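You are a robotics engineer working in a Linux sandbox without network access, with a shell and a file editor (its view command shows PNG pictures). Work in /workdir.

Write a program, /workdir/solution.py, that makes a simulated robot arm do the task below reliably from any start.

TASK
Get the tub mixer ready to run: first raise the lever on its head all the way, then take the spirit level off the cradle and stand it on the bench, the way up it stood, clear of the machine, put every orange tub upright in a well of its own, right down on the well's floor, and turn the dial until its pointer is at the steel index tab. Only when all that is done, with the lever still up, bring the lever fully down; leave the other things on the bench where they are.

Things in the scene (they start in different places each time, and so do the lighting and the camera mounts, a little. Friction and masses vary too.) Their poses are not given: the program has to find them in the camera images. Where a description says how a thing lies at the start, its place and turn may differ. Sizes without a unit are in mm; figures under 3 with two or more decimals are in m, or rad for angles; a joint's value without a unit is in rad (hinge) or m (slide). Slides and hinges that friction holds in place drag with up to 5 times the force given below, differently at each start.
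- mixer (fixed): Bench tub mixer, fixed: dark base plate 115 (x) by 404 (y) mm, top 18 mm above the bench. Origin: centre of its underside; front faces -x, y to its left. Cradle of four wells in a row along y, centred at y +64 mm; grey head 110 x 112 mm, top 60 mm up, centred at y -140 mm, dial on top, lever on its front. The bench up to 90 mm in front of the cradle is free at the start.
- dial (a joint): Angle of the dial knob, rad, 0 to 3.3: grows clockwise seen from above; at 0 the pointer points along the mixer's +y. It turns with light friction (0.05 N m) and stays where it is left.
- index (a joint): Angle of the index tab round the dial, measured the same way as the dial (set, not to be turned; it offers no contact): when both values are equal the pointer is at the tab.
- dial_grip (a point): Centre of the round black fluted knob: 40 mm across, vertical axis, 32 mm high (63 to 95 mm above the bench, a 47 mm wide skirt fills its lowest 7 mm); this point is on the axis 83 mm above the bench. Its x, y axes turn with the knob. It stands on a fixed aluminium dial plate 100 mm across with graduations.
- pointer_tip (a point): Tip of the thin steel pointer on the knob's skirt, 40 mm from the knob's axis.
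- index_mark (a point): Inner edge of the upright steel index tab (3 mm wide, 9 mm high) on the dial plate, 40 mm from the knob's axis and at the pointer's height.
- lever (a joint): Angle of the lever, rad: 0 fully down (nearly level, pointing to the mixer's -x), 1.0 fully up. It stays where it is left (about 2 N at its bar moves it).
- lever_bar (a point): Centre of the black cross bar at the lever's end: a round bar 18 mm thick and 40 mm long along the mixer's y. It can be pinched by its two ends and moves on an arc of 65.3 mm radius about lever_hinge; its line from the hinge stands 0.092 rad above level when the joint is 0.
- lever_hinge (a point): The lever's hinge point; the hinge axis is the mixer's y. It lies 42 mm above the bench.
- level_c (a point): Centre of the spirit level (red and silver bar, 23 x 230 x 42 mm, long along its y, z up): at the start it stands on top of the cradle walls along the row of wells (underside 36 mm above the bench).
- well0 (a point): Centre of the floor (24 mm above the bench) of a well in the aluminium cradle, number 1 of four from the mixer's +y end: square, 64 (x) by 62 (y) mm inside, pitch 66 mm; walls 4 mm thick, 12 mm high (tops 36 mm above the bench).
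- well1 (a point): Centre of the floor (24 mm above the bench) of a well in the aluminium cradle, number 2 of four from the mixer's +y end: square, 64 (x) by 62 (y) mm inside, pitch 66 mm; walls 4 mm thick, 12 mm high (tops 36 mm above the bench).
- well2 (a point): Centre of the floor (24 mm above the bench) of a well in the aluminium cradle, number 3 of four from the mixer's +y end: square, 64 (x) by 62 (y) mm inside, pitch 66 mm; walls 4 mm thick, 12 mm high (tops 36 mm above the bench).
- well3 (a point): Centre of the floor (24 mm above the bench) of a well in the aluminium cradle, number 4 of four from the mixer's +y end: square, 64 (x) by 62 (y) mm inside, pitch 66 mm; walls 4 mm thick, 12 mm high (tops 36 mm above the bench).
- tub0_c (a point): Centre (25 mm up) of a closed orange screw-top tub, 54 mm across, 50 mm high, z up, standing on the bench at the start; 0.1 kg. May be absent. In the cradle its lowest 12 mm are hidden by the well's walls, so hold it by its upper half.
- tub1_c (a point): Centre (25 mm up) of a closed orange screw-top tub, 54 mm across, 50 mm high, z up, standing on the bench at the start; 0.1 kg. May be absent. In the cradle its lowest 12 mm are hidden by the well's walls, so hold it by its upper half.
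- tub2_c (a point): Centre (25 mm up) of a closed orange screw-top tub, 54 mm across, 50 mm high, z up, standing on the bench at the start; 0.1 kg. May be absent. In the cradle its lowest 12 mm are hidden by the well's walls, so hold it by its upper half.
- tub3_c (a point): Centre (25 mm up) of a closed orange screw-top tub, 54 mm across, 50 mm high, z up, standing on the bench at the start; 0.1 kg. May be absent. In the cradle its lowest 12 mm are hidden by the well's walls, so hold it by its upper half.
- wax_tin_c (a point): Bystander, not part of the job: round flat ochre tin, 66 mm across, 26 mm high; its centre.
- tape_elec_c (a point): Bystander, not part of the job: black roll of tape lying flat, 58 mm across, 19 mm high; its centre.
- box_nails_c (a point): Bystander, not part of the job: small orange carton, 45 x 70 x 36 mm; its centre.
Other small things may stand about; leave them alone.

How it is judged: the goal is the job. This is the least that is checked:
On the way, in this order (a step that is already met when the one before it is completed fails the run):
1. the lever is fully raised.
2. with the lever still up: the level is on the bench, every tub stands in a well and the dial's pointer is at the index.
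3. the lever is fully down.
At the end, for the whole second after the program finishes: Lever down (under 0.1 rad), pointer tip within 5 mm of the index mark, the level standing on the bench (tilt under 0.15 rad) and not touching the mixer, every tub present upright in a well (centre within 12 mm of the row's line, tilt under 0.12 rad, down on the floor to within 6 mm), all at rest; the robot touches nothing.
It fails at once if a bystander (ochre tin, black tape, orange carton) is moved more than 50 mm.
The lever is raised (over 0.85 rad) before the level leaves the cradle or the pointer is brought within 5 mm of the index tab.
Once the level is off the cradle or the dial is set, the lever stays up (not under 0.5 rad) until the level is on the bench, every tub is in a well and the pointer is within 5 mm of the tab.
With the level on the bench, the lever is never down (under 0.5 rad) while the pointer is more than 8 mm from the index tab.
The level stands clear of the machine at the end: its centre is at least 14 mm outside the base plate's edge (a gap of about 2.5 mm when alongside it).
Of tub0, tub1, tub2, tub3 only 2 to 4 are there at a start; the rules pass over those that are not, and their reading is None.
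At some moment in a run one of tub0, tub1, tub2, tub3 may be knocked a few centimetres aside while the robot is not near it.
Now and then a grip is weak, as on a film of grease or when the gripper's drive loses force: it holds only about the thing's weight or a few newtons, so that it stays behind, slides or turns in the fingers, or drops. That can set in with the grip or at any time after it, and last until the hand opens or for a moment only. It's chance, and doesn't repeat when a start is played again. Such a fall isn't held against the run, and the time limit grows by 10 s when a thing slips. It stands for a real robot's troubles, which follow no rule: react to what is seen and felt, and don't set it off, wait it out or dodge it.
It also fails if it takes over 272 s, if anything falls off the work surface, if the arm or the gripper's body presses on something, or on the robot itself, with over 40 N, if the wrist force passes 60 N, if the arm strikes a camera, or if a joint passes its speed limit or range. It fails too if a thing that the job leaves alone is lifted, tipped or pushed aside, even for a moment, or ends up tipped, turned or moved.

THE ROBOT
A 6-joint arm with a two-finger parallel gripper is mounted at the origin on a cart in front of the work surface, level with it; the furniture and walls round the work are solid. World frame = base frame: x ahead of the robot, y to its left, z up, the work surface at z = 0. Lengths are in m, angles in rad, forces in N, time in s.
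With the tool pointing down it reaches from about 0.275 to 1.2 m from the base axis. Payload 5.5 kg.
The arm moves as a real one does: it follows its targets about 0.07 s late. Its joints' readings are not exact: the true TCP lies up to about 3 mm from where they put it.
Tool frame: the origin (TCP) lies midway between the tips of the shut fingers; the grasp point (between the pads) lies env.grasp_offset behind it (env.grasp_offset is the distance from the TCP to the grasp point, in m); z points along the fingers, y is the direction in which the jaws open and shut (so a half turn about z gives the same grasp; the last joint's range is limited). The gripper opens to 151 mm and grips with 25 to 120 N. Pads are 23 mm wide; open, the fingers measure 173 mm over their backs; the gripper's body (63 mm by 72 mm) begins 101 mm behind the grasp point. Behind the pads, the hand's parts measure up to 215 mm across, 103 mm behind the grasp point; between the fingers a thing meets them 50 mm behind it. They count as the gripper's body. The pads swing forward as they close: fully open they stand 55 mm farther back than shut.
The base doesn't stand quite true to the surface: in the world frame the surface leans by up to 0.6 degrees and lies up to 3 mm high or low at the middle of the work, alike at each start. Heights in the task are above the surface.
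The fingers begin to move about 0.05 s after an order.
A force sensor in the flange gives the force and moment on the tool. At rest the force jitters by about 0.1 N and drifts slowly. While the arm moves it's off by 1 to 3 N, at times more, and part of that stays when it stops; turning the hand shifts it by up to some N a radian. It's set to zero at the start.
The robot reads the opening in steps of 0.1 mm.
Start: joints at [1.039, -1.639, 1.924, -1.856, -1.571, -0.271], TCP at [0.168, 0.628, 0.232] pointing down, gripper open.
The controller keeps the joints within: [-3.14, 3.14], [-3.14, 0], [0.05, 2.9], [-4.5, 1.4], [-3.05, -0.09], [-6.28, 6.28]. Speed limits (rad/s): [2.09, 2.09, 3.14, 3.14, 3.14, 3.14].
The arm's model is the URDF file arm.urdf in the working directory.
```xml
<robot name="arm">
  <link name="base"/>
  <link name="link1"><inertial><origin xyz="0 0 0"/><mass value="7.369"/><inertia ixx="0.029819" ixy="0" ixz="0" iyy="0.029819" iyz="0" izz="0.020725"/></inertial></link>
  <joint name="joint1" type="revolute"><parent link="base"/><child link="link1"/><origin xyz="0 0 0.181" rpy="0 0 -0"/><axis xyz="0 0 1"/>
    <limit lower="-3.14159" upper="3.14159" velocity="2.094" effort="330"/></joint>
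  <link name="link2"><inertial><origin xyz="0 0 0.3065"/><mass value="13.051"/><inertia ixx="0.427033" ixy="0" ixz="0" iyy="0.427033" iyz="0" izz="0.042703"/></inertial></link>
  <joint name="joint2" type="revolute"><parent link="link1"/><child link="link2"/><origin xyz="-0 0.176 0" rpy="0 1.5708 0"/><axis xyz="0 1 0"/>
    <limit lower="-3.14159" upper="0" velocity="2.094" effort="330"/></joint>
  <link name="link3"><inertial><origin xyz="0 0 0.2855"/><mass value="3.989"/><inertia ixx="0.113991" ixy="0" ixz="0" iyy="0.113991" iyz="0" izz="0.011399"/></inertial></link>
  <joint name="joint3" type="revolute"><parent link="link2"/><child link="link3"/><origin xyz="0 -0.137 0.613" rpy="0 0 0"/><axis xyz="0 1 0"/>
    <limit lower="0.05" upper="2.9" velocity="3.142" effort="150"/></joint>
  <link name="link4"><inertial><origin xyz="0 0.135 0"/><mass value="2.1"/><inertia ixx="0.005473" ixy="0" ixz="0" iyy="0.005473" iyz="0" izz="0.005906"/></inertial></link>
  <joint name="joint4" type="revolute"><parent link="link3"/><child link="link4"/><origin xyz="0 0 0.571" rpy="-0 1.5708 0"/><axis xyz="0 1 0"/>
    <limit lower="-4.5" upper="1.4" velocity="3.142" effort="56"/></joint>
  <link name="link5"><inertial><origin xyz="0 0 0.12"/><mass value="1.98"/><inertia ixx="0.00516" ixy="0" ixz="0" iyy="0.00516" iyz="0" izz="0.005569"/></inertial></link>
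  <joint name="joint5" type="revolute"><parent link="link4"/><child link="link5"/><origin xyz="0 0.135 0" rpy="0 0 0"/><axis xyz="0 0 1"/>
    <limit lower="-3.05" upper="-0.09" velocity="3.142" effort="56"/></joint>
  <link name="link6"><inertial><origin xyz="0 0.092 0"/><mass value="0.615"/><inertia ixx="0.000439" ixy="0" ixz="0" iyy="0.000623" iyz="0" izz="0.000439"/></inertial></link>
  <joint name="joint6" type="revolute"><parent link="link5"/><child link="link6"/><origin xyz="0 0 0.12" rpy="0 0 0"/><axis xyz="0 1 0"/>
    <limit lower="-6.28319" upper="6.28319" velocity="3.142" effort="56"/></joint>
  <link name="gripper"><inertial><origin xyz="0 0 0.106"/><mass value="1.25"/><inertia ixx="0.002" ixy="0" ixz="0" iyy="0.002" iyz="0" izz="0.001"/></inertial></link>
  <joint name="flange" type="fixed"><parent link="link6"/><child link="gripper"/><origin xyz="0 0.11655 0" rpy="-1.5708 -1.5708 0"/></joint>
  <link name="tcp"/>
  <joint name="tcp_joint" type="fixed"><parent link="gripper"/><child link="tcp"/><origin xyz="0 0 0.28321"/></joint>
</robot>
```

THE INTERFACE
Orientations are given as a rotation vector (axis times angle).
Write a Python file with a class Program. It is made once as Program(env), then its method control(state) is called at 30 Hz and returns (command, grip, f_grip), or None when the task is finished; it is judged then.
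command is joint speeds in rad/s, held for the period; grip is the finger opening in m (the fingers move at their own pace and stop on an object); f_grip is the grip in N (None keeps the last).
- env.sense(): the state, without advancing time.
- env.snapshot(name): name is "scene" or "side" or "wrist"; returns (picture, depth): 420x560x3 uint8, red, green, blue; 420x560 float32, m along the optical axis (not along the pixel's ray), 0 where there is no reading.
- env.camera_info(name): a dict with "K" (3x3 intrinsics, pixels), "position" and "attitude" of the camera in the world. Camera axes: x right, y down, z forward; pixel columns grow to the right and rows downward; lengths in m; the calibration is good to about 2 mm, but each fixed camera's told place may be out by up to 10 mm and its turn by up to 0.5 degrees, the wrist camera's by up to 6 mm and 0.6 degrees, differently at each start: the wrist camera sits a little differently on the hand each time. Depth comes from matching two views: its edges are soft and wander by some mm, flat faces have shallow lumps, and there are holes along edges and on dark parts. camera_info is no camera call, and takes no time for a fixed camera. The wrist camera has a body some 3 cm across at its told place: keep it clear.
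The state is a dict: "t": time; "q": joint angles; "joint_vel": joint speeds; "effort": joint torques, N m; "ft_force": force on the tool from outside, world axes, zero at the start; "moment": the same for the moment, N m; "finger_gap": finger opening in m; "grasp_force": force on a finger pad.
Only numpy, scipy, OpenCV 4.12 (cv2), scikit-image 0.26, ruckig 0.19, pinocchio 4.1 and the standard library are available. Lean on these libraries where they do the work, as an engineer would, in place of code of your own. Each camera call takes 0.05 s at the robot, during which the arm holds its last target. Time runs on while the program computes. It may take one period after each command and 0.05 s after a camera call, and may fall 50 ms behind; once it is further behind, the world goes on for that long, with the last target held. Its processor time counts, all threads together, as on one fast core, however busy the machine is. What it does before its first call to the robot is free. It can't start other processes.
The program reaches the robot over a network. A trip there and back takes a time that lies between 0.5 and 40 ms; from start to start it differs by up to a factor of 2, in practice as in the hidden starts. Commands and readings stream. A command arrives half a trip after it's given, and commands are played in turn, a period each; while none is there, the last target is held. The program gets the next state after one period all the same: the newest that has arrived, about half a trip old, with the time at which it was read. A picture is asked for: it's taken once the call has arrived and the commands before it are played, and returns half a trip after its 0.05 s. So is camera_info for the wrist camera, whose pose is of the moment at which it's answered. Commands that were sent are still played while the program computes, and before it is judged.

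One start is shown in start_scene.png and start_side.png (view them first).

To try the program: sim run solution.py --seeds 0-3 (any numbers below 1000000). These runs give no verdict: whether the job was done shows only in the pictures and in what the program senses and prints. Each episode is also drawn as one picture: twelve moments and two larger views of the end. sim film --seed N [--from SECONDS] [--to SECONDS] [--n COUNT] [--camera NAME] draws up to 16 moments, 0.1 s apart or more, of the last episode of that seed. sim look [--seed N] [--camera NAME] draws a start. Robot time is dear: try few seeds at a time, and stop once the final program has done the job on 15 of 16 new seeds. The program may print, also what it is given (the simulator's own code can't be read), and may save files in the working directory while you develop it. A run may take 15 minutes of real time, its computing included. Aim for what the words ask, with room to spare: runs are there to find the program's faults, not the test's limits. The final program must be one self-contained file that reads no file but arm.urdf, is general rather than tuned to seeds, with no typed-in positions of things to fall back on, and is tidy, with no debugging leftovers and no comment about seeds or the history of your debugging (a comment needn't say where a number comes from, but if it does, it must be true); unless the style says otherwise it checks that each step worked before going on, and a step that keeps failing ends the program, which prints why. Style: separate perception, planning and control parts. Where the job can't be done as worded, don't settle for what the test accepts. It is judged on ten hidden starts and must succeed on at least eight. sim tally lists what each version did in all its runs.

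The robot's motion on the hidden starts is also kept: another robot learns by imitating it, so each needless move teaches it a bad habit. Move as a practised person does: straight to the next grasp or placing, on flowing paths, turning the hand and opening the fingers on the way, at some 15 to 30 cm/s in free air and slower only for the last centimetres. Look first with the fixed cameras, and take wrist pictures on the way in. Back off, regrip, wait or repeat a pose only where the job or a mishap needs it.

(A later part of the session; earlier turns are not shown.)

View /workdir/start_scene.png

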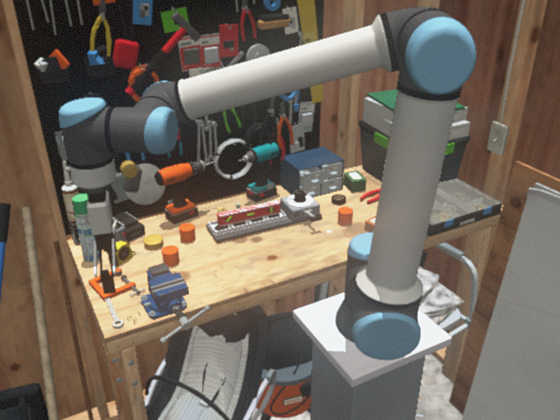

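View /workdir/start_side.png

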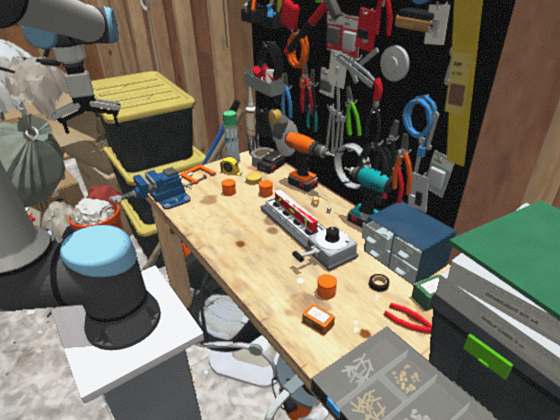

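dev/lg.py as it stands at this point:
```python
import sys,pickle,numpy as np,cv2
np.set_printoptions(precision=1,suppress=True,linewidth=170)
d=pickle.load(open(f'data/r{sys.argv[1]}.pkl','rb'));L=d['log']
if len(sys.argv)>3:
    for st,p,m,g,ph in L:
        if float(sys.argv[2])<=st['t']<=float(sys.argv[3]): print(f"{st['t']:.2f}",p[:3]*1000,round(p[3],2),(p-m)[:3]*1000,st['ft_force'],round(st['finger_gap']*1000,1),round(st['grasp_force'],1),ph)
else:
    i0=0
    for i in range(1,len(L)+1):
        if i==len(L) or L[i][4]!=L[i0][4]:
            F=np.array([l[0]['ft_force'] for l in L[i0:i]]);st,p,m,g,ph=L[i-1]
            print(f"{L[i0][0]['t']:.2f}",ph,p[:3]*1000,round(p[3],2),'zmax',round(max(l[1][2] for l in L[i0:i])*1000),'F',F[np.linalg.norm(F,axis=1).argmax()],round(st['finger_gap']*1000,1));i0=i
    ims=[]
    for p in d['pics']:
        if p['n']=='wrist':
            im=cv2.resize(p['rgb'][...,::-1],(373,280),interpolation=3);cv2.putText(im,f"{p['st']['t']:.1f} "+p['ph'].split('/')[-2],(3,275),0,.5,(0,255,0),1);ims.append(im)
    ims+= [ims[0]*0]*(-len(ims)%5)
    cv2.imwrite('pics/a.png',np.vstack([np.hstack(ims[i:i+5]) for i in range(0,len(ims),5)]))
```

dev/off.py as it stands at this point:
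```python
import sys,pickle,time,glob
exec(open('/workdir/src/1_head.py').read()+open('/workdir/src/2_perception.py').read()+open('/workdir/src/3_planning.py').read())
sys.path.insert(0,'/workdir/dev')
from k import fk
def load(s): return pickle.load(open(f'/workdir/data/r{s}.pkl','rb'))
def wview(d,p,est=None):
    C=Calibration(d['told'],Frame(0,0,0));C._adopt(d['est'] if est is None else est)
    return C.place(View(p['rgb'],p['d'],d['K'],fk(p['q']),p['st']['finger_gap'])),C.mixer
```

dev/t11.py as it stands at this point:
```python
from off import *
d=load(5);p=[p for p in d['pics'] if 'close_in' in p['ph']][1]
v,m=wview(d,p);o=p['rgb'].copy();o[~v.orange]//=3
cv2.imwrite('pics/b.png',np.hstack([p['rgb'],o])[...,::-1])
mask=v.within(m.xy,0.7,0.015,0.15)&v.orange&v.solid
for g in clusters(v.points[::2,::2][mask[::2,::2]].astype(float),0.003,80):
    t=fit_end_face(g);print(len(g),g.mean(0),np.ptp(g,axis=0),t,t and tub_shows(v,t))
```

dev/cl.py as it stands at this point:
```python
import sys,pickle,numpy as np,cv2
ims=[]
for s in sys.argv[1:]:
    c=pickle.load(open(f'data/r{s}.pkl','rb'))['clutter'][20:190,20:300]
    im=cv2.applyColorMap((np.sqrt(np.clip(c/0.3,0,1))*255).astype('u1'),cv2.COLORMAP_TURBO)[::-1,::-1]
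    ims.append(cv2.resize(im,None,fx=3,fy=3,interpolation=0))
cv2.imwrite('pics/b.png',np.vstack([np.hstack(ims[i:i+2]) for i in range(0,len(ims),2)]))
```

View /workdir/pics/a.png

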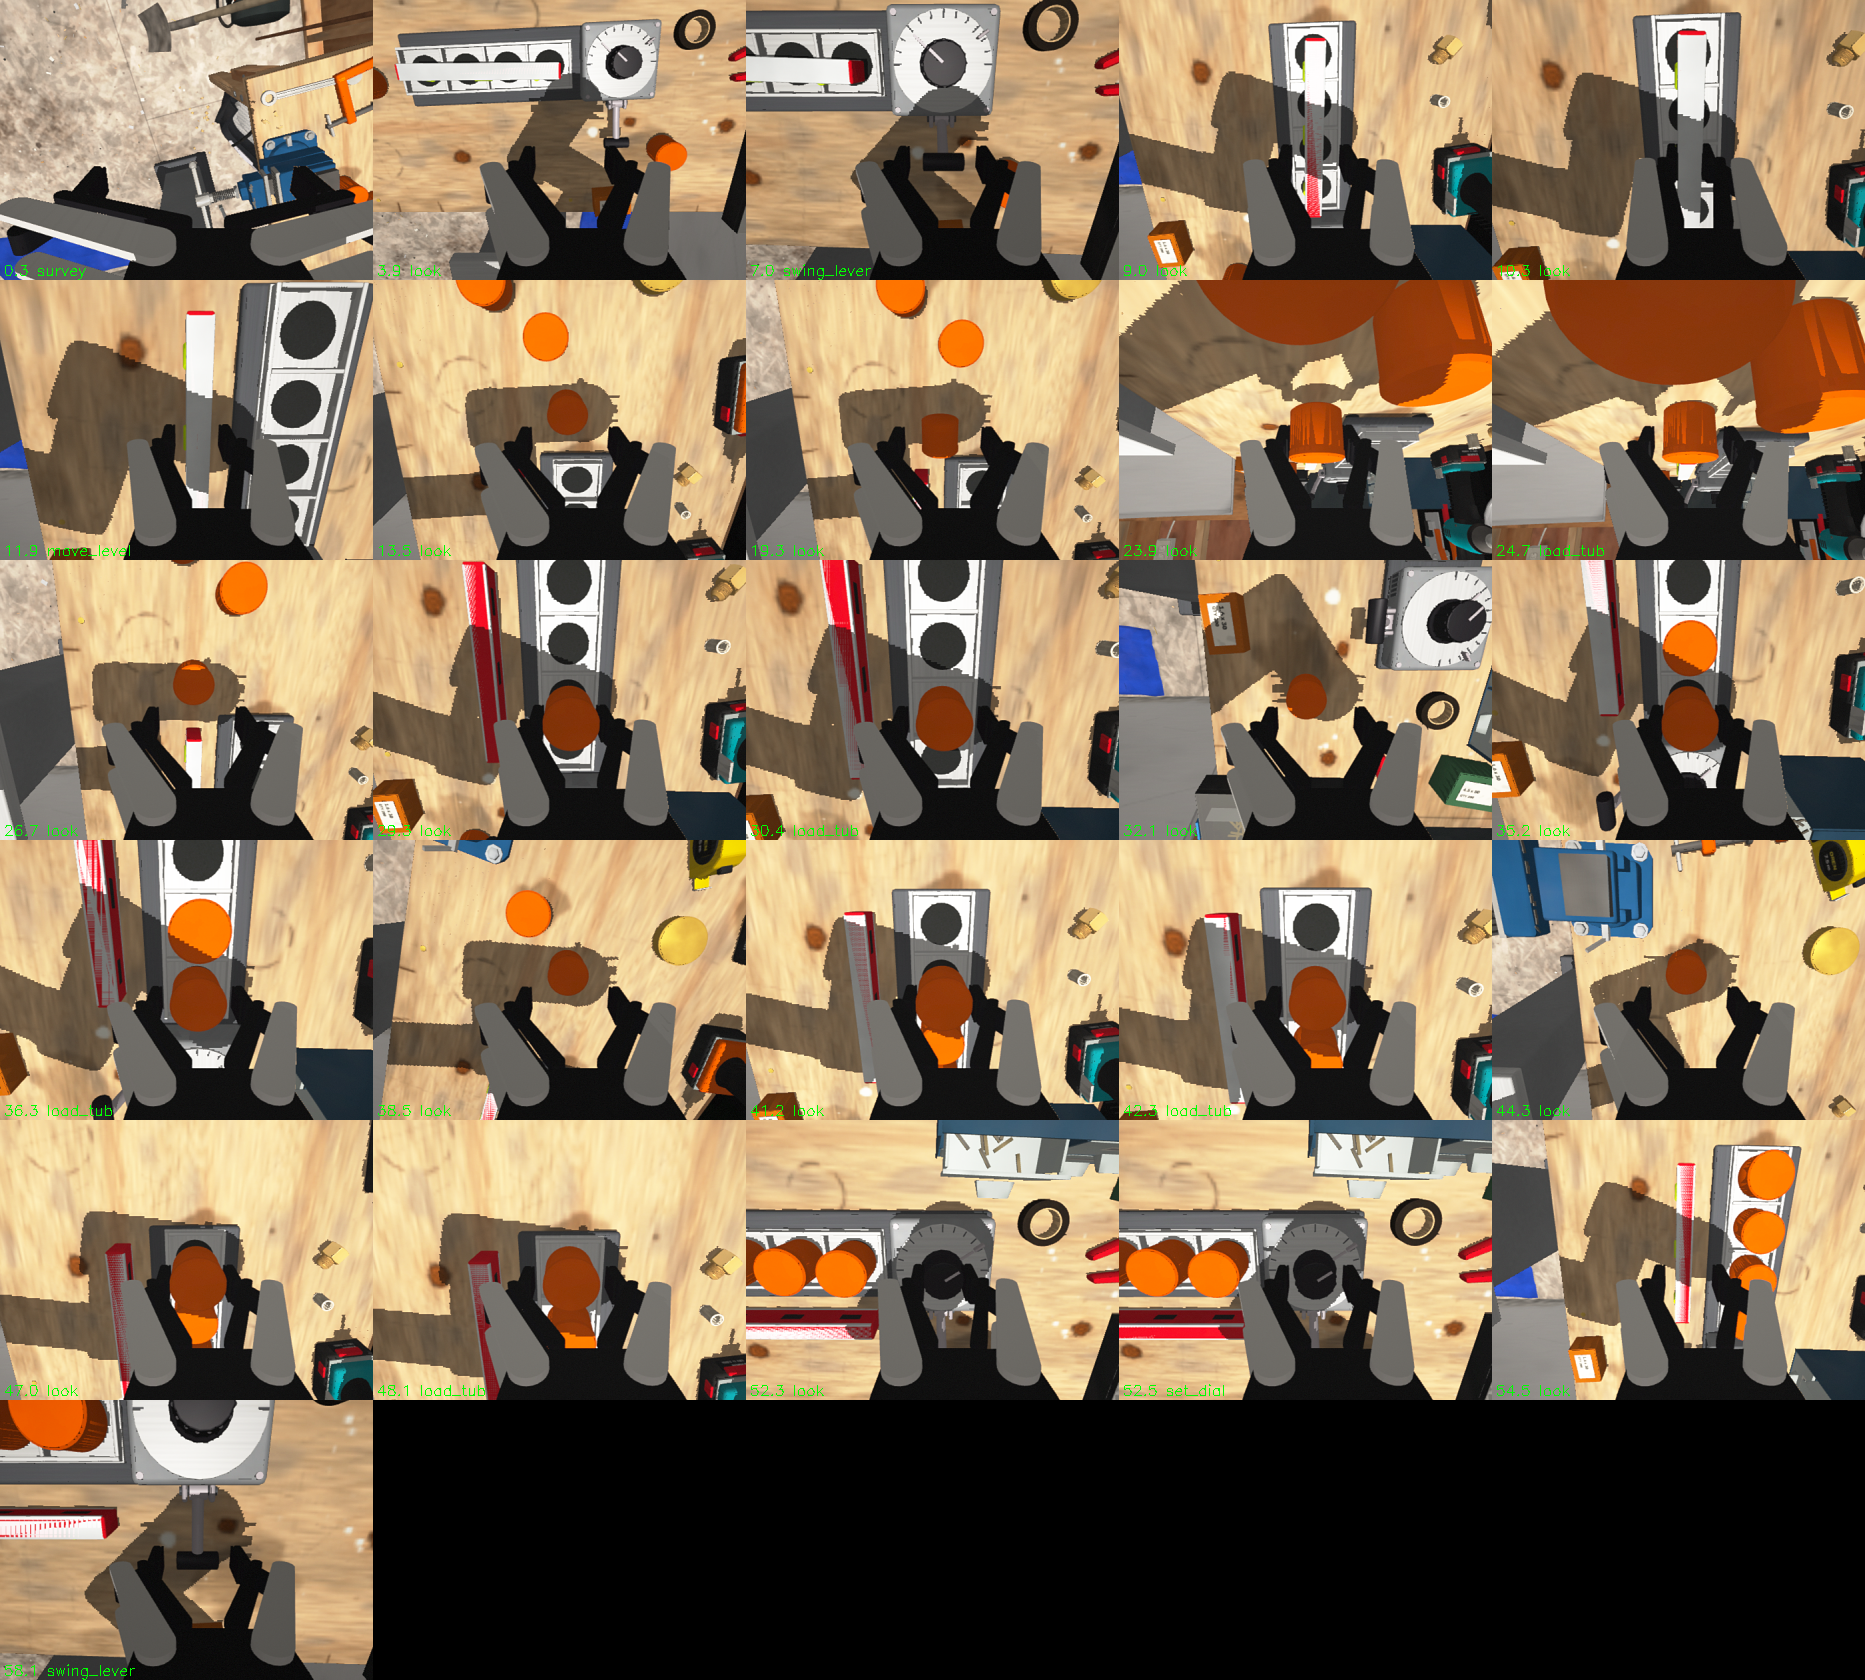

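```bash
cd /workdir; python dev/lg.py 1 | sed -n '14,70p' | cut -c1-150; cat > dev/t12.py <<'E'
from off import *
ims=[]
for s in (1,3):
    d=load(s)
    for p in d['pics']:
        if p['n']=='wrist' and 'tub' in p['ph']:
            v,m=wview(d,p);T=[t for t in find_tubs(v,v.tool[:3,3],0.08,True,0.14)]
            print(s,round(p['st']['t'],1),p['ph'][19:50],[((m.local(t.centre)*1000).round().astype(int).tolist(),float(round(t.tilt,2))) for t in T])
            for t in T:
              if t.tilt>0.5:
                P=v.points[v.orange&v.solid&v.within(t.centre,0.045)].astype(float);o=P-t.centre;a=o@t.axis;r=np.linalg.norm(o-a[:,None]*t.axis,axis=1)
                print(t.axis,[round(float(np.median(r[abs(a-x)<.0015]))*1000,1) for x in np.arange(-.022,.0235,.003) if (abs(a-x)<.0015).any()])
                (c,r),_=v.project(t.centre);c=int(c);r=int(r);ims.append(cv2.resize(p['rgb'][r-50:r+50,c-50:c+50,::-1],None,fx=5,fy=5,interpolation=2))
cv2.imwrite('pics/b.png',np.hstack(ims))
E
python dev/t12.py
```

View /workdir/pics/b.png

View /workdir/pics/a.png

```text
11.14 move_level/release [504.6 140.7  16.6] 1.8 zmax 17 F [-0.9  2.7 14. ] 38.8
11.34 load_tub/close_in_on_tub/hover/travel/follow [438.8 313.4 110. ] 1.8 zmax 110 F [1.4 4.1 0.5] 76.0
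12.69 load_tub/close_in_on_tub/hover/look/hold [438.8 313.4 110. ] 1.8 zmax 110 F [1.  2.6 0.8] 76.0
12.72 load_tub/travel/follow [431.7 322.2  19.7] 1.5 zmax 110 F [2.4 2.3 1.1] 76.0
13.72 load_tub/grip [431.7 322.2  19.7] 1.5 zmax 20 F [1.2 1.2 3.1] 52.4
14.02 load_tub/carry_tub/follow [382.  356.   36.3] 1.5 zmax 62 F [ 0.4 -0.7 -6.7] 52.4
15.85 load_tub/carry_tub/release [382.  356.   36.3] 1.5 zmax 36 F [ 0.3 -0.6 -5.2] 80.0
16.12 load_tub/carry_tub/hold [382.  356.   36.3] 1.5 zmax 36 F [ 0.  -1.  -3.4] 90.0
16.78 load_tub/let_go/release [382.  356.   36.3] 1.5 zmax 36 F [-0.2 -0.9 -3.3] 90.0
16.82 load_tub/close_in_on_tub/hover/travel/follow [382. 356. 110.] 1.5 zmax 110 F [ 0.9 -2.  -5.5] 76.0
18.65 load_tub/close_in_on_tub/hover/look/hold [382. 356. 110.] 1.5 zmax 110 F [ 1.1  1.3 -0.1] 76.0
18.68 load_tub/travel/follow [381.  329.5  14.6] 1.51 zmax 110 F [ 0.6 -0.6 -3.8] 76.0
20.33 load_tub/grip [381.  329.5  14.6] 1.51 zmax 15 F [ 0.7 -0.4 -3.4] 52.4
20.63 load_tub/carry_tub/carry_tub/follow [373.5 292.8  42.3] 0.73 zmax 43 F [ 0.4 -1.5 -5.4] 52.3
23.20 load_tub/carry_tub/carry_tub/look_in_hand/look/hold [373.5 292.8  42.3] 0.73 zmax 42 F [ 1.3  2.3 -0.8] 52.3
23.23 load_tub/carry_tub/carry_tub/touch_down/follow [374.2 293.4  21.3] 0.73 zmax 42 F [ 4.   2.9 30.6] 52.3
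23.82 load_tub/let_go/release [374.2 293.4  21.3] 0.73 zmax 21 F [ 3.5  6.4 47.2] 64.0
23.99 load_tub/close_in_on_tub/hover/travel/follow [374.2 293.4 110. ] 0.73 zmax 110 F [-2.7 -2.1 -0.1] 76.0
25.91 load_tub/close_in_on_tub/hover/look/hold [374.2 293.4 110. ] 0.73 zmax 110 F [-2.5 -0.5 -0.4] 76.0
25.94 load_tub/travel/follow [383.  301.5  19.3] 0.73 zmax 110 F [-2.9 -0.6 -1.9] 76.0
26.79 load_tub/grip [383.  301.5  19.3] 0.73 zmax 19 F [-1.7 -0.4  2.9] 52.4
27.09 load_tub/carry_tub/carry_tub/follow [604.7 130.   78.4] 1.8 zmax 78 F [-4.4  0.6 -2.5] 52.4
28.89 load_tub/carry_tub/carry_tub/look_in_hand/look/hold [604.7 130.   78.4] 1.8 zmax 78 F [ 1.8  1.9 -1.1] 52.4
28.93 load_tub/carry_tub/carry_tub/seat_tub/touch_down/follow [604.6 130.   44.5] 1.8 zmax 78 F [-0.3  1.6  9.4] 52.4
29.82 load_tub/let_go/release [604.6 130.   44.5] 1.8 zmax 44 F [-0.2  1.7 11.8] 64.1
29.98 load_tub/close_in_on_tub/hover/travel/follow [615.9 377.9 110. ] 1.8 zmax 116 F [1.8 4.  1.3] 76.0
31.53 load_tub/close_in_on_tub/hover/look/hold [615.9 377.9 110. ] 1.8 zmax 110 F [ 1.4  2.2 -0.3] 76.0
31.57 load_tub/travel/follow [611.6 367.2  20.8] 1.8 zmax 110 F [1.  2.4 2.7] 76.0
32.42 load_tub/grip [611.6 367.2  20.8] 1.8 zmax 21 F [5.  2.9 2. ] 52.4
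32.72 load_tub/carry_tub/carry_tub/follow [589.8 194.3  78.4] 1.8 zmax 78 F [1.  5.4 0.2] 52.4
33.92 load_tub/carry_tub/carry_tub/look_in_hand/look/hold [589.8 194.3  78.4] 1.8 zmax 78 F [ 0.9  1.1 -1. ] 52.4
33.95 load_tub/carry_tub/carry_tub/seat_tub/touch_down/follow [589.7 194.3  44.5] 1.8 zmax 78 F [0.3 1.7 9.7] 52.4
34.84 load_tub/let_go/release [589.7 194.3  44.5] 1.8 zmax 45 F [ 0.2  1.4 11.9] 64.1
35.01 load_tub/close_in_on_tub/hover/travel/follow [589.7 194.3 146. ] 1.8 zmax 146 F [ 2.   2.6 -2.6] 76.0
35.86 load_tub/close_in_on_tub/hover/look/hold [589.7 194.3 146. ] 1.8 zmax 146 F [1.3 2.2 0.6] 76.0
35.89 load_tub/close_in_on_tub/hover/travel/follow [503.8 372.  110.5] 1.8 zmax 146 F [ 0.6  3.2 -1. ] 76.0
37.08 load_tub/close_in_on_tub/hover/look/hold [503.8 372.  110.5] 1.8 zmax 110 F [0.9 2.2 0.3] 76.0
37.12 load_tub/travel/follow [501.7 372.4  20.2] 1.8 zmax 110 F [2.2 2.9 2.3] 76.0
37.93 load_tub/grip [501.7 372.4  20.2] 1.8 zmax 20 F [4.9 2.8 1.4] 52.4
38.23 load_tub/carry_tub/carry_tub/follow [574.8 258.6  78.5] 1.8 zmax 79 F [-0.4  5.  -0.1] 52.4
39.27 load_tub/carry_tub/carry_tub/look_in_hand/look/hold [574.8 258.6  78.5] 1.8 zmax 79 F [ 1.4  1.4 -0.9] 52.4
39.30 load_tub/carry_tub/carry_tub/seat_tub/touch_down/follow [574.7 258.6  44.6] 1.8 zmax 78 F [-0.2  1.8  8.6] 52.4
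40.18 load_tub/let_go/release [574.7 258.6  44.6] 1.8 zmax 45 F [ 0.2  1.8 10.7] 64.1
40.35 load_tub/close_in_on_tub/hover/travel/follow [574.7 258.6 146. ] 1.8 zmax 146 F [2.3 2.  2.7] 76.0
41.21 load_tub/close_in_on_tub/hover/look/hold [574.7 258.6 146. ] 1.8 zmax 146 F [1.5 1.3 0.5] 76.0
41.24 load_tub/close_in_on_tub/hover/travel/follow [ 474.5 -330.3  110.4] 1.8 zmax 146 F [ 1.6  4.1 -1.5] 76.0
43.86 load_tub/close_in_on_tub/hover/look/hold [ 474.5 -330.3  110.4] 1.8 zmax 110 F [1.9 1.2 0.3] 76.0
43.89 load_tub/travel/follow [ 423.7 -274.5   20.4] 1.8 zmax 110 F [0.1 4.3 0.6] 76.0
44.94 load_tub/grip [ 423.7 -274.5   20.4] 1.8 zmax 20 F [4.8 2.8 1.4] 52.4
45.24 load_tub/carry_tub/carry_tub/follow [619.7  65.8  78.4] 1.8 zmax 150 F [ 2.2  3.9 -0.5] 52.4
47.58 load_tub/carry_tub/carry_tub/look_in_hand/look/hold [619.7  65.8  78.4] 1.8 zmax 78 F [ 1.6  1.4 -1.3] 52.4
47.61 load_tub/carry_tub/carry_tub/seat_tub/touch_down/follow [620.1  64.7  45.2] 1.8 zmax 78 F [0.7 2.4 9.5] 52.4
48.53 load_tub/let_go/release [620.1  64.7  45.2] 1.8 zmax 45 F [ 0.5  2.  12.8] 64.1
48.70 set_dial/travel/follow [643.5 -36.5  73.5] 2.42 zmax 121 F [ 2.4  4.9 -0.6] 60.0
50.22 set_dial/grip [643.5 -36.5  73.5] 2.42 zmax 74 F [ 5.5 16.9 17.7] 38.0
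50.48 set_dial/straight/follow [643.3 -36.4  73.7] 0.23 zmax 74 F [ 2.8 10.   4.9] 38.0
52.55 set_dial/look/hold [643.3 -36.4  73.7] 0.23 zmax 74 F [-3.7  3.9  3.4] 38.0
1 12.8 close_in_on_tub/hover/look/wris [([-124, 258, 24], 0.0)]
1 18.7 close_in_on_tub/hover/look/wris [([-174, 269, 25], 1.57)]
[-0.0571 -0.9984  0.0032] [26.9, 26.9, 26.9, 27.0, 26.9, 27.0, 27.0, 26.9, 26.9, 26.9, 26.9, 27.0, 27.1, 27.2, 27.9, 27.2]
1 23.3 carry_tub/carry_tub/look_in_han [([-180, 246, 51], 0.01)]
1 24.0 wrist_view [([-179, 247, 27], 0.03)]
1 26.0 close_in_on_tub/hover/look/wris [([-177, 248, 24], 0.0)]
1 29.0 carry_tub/carry_tub/look_in_han []
1 30.0 wrist_view [([0, 31, 49], 0.01)]
1 31.6 close_in_on_tub/hover/look/wris [([61, 260, 26], 0.0)]
1 34.0 carry_tub/carry_tub/look_in_han [([0, 31, 49], 0.0)]
1 35.1 wrist_view [([0, 29, 49], 0.02)]
1 36.0 close_in_on_tub/hover/look/wris [([-1, 96, 49], 0.01), ([-1, 32, 49], 0.0)]
1 37.2 close_in_on_tub/hover/look/wris [([-45, 291, 25], 0.01)]
1 39.4 carry_tub/carry_tub/look_in_han [([1, 97, 49], 0.0)]
1 40.4 wrist_view [([0, 94, 49], 0.01)]
1 41.3 close_in_on_tub/hover/look/wris [([0, 163, 49], 0.0), ([0, 97, 49], 0.01)]
1 43.9 close_in_on_tub/hover/look/wris [([-268, -322, 25], 0.0)]
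1 47.7 carry_tub/carry_tub/look_in_han [([0, -34, 82], 0.0), ([0, 30, 50], 0.0)]
1 48.8 wrist_view [([0, -35, 49], 0.01), ([0, 30, 49], 0.01)]
3 13.5 close_in_on_tub/hover/look/wris [([-16, 275, 25], 0.01)]
3 19.3 close_in_on_tub/hover/look/wris [([-66, 245, 26], 1.57)]
[ 0.05   -0.9987  0.0037] [27.1, 27.1, 27.0, 27.0, 26.9, 26.9, 26.9, 27.1, 27.0, 26.9, 26.8, 26.9, 26.6, 27.3, 27.6]
3 23.9 carry_tub/carry_tub/look_in_han [([-95, 254, 46], 0.01)]
3 24.7 wrist_view [([-95, 254, 27], 0.03)]
3 26.7 close_in_on_tub/hover/look/wris [([-97, 258, 25], 0.01)]
3 29.3 carry_tub/carry_tub/look_in_han [([0, 31, 83], 0.0)]
3 30.4 wrist_view [([1, 31, 49], 0.01)]
3 32.1 close_in_on_tub/hover/look/wris [([-156, -234, 25], 0.0)]
3 35.2 carry_tub/carry_tub/look_in_han [([0, -34, 83], 0.0), ([1, 30, 50], 0.0)]
3 36.3 wrist_view [([0, -36, 50], 0.01), ([1, 30, 50], 0.0)]
3 38.5 close_in_on_tub/hover/look/wris [([-43, 370, 25], 0.01)]
3 41.2 carry_tub/carry_tub/look_in_han [([1, 96, 83], 0.0), ([1, 31, 50], 0.0)]
3 42.3 wrist_view [([0, 98, 49], 0.0)]
3 44.3 close_in_on_tub/hover/look/wris [([-111, 429, 25], 0.01)]
3 47.0 carry_tub/carry_tub/look_in_han [([1, 162, 83], 0.01), ([1, 99, 50], 0.0)]
3 48.1 wrist_view [([0, 163, 49], 0.01)]
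```

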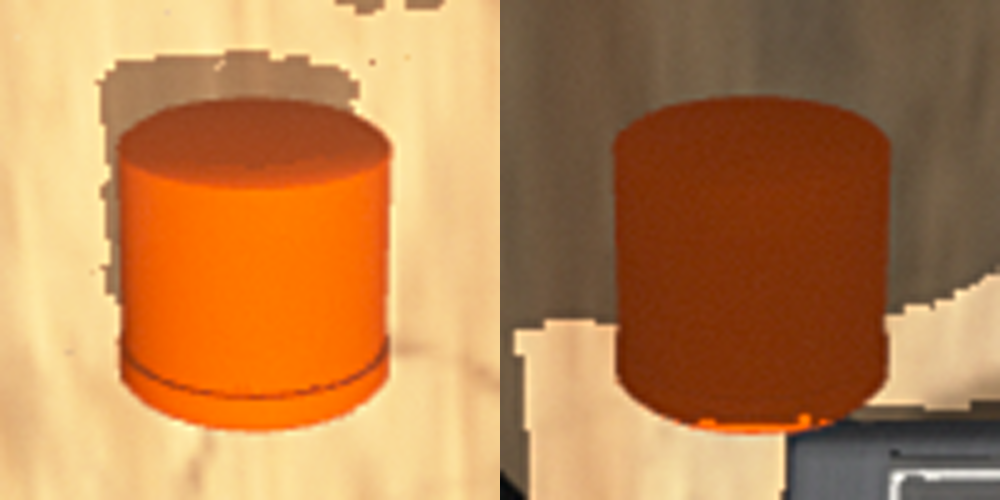

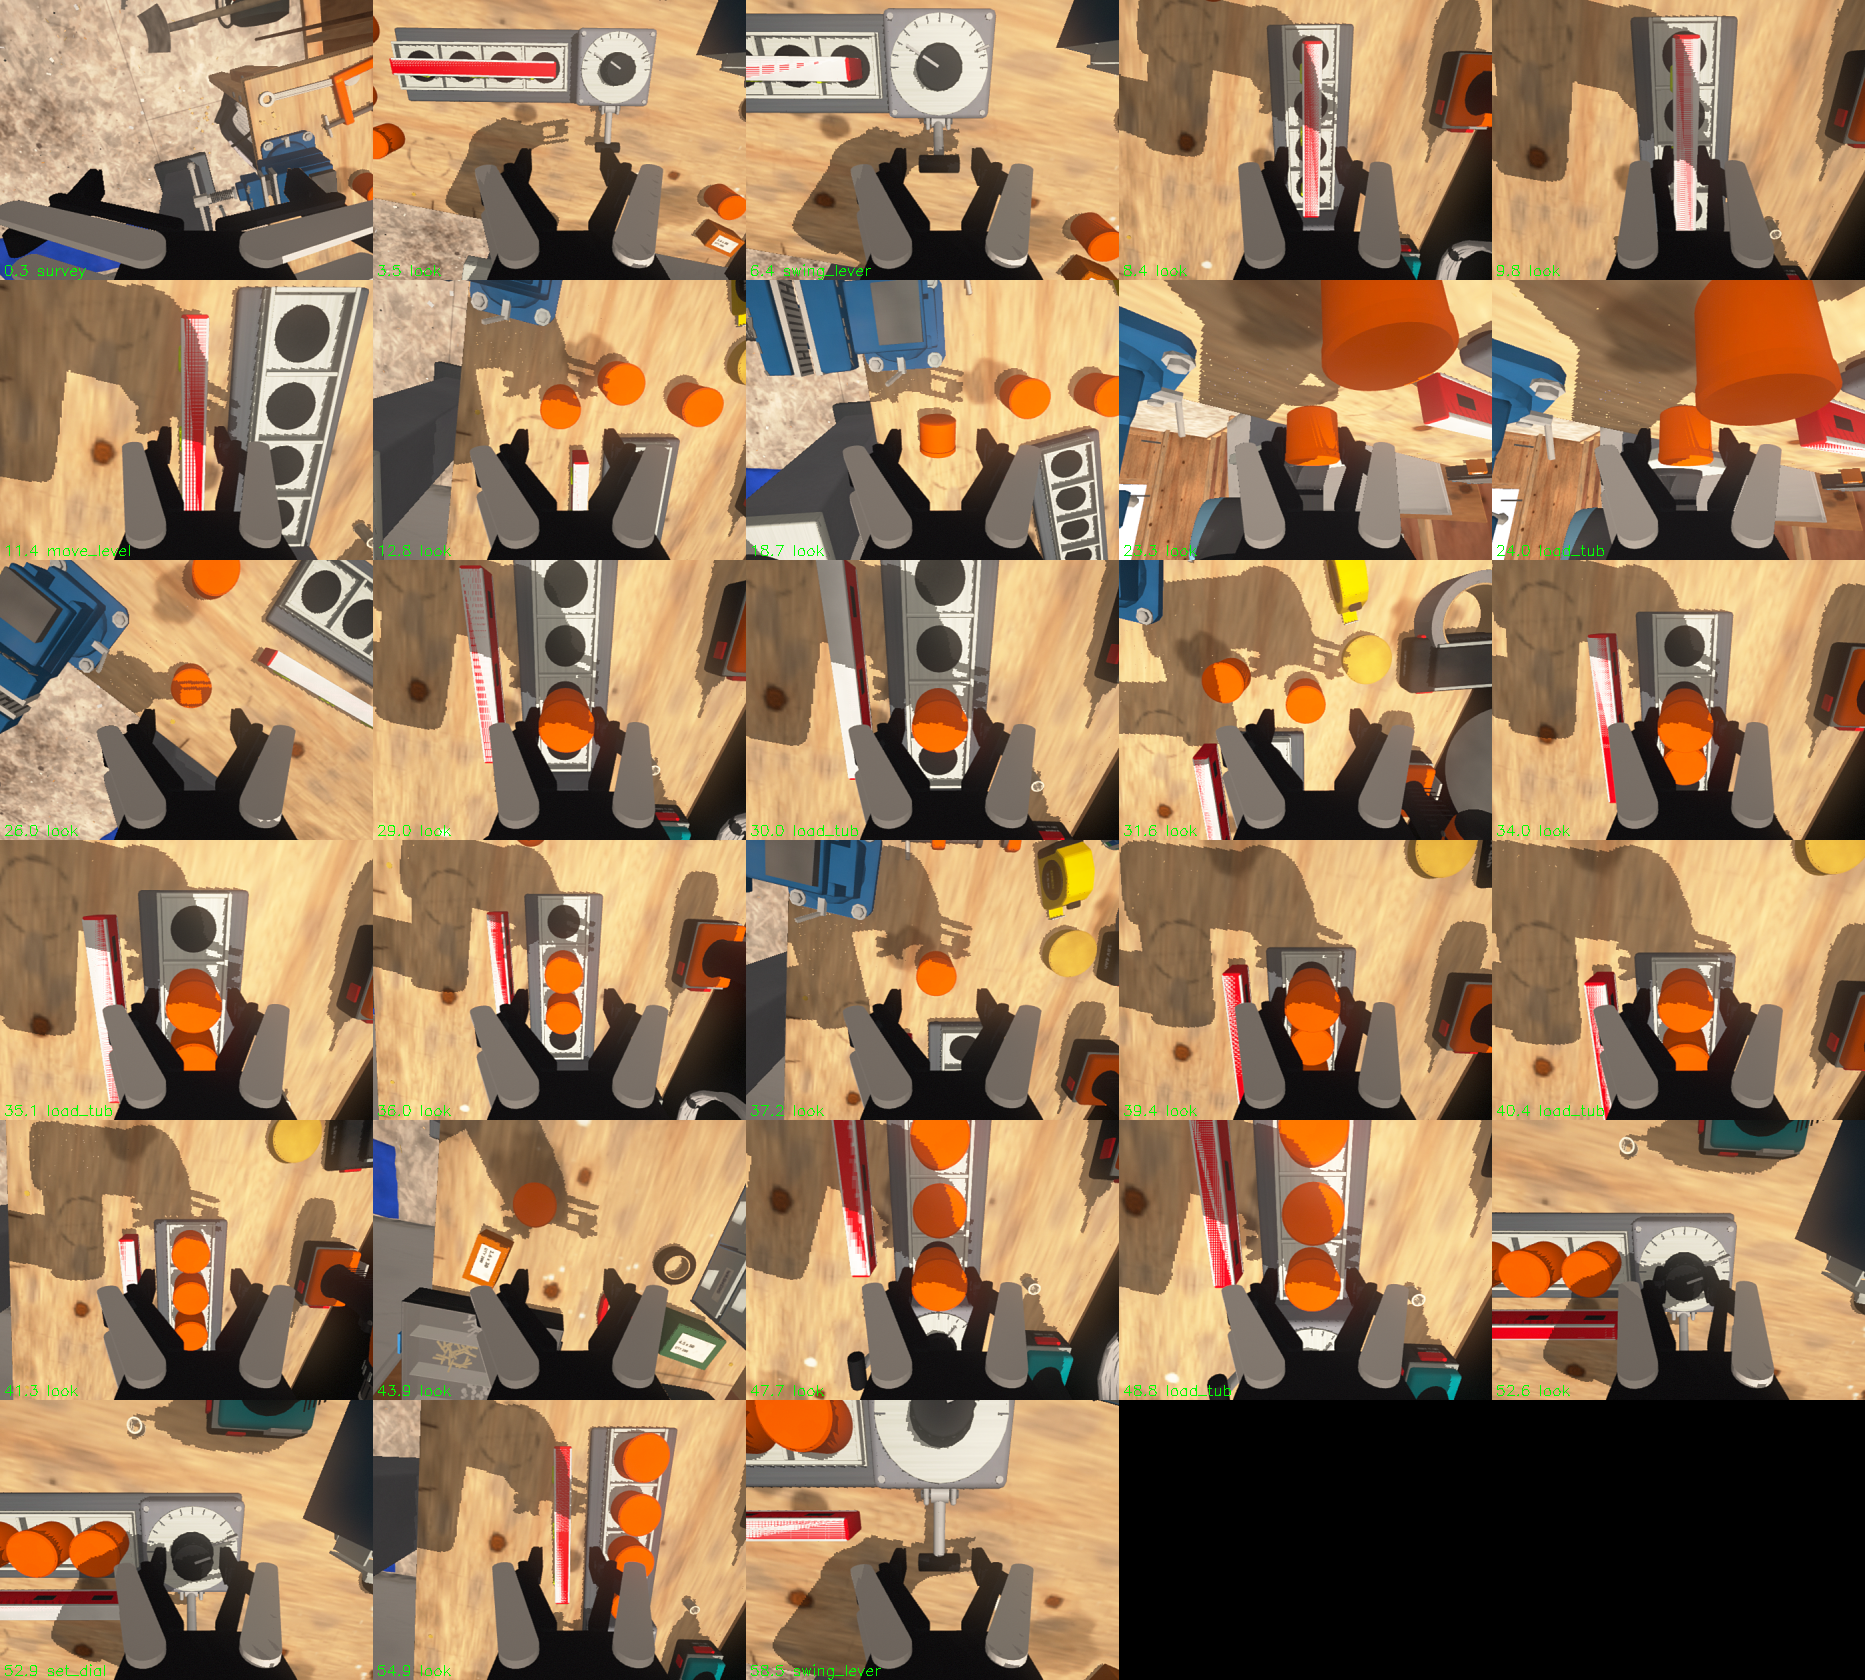

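```bash
cd /workdir; cat > dev/t11.py <<'E'
from off import *
d=load(1);ims=[]
for p in d['pics']:
  if p['n']=='wrist' and round(p['st']['t'],1) in (29.0,34.0,35.1,40.4):
    v,m=wview(d,p);o=p['rgb'].copy();o[~(v.orange&v.solid)]//=3
    ims.append(o[100:350,170:400,::-1])
    for g in orange_lumps(v,v.tool[:3,3],0.04,0.14):
        t=fit_end_face(g);print(len(g),g.mean(0),np.ptp(g,axis=0),t,t and tub_shows(v,t))
        upper = g[g[:, 2] > np.percentile(g[:, 2], 90) - 0.012]
        plane, f = fit_plane(upper, [0.012, 0.004, 0.002, 0.0015]);print(len(upper),len(f),plane,enclosing_circle(f[:,:2]))
cv2.imwrite('pics/b.png',cv2.resize(np.hstack(ims),None,fx=2,fy=2,interpolation=0))
E
python dev/t11.py
```

View /workdir/pics/b.png

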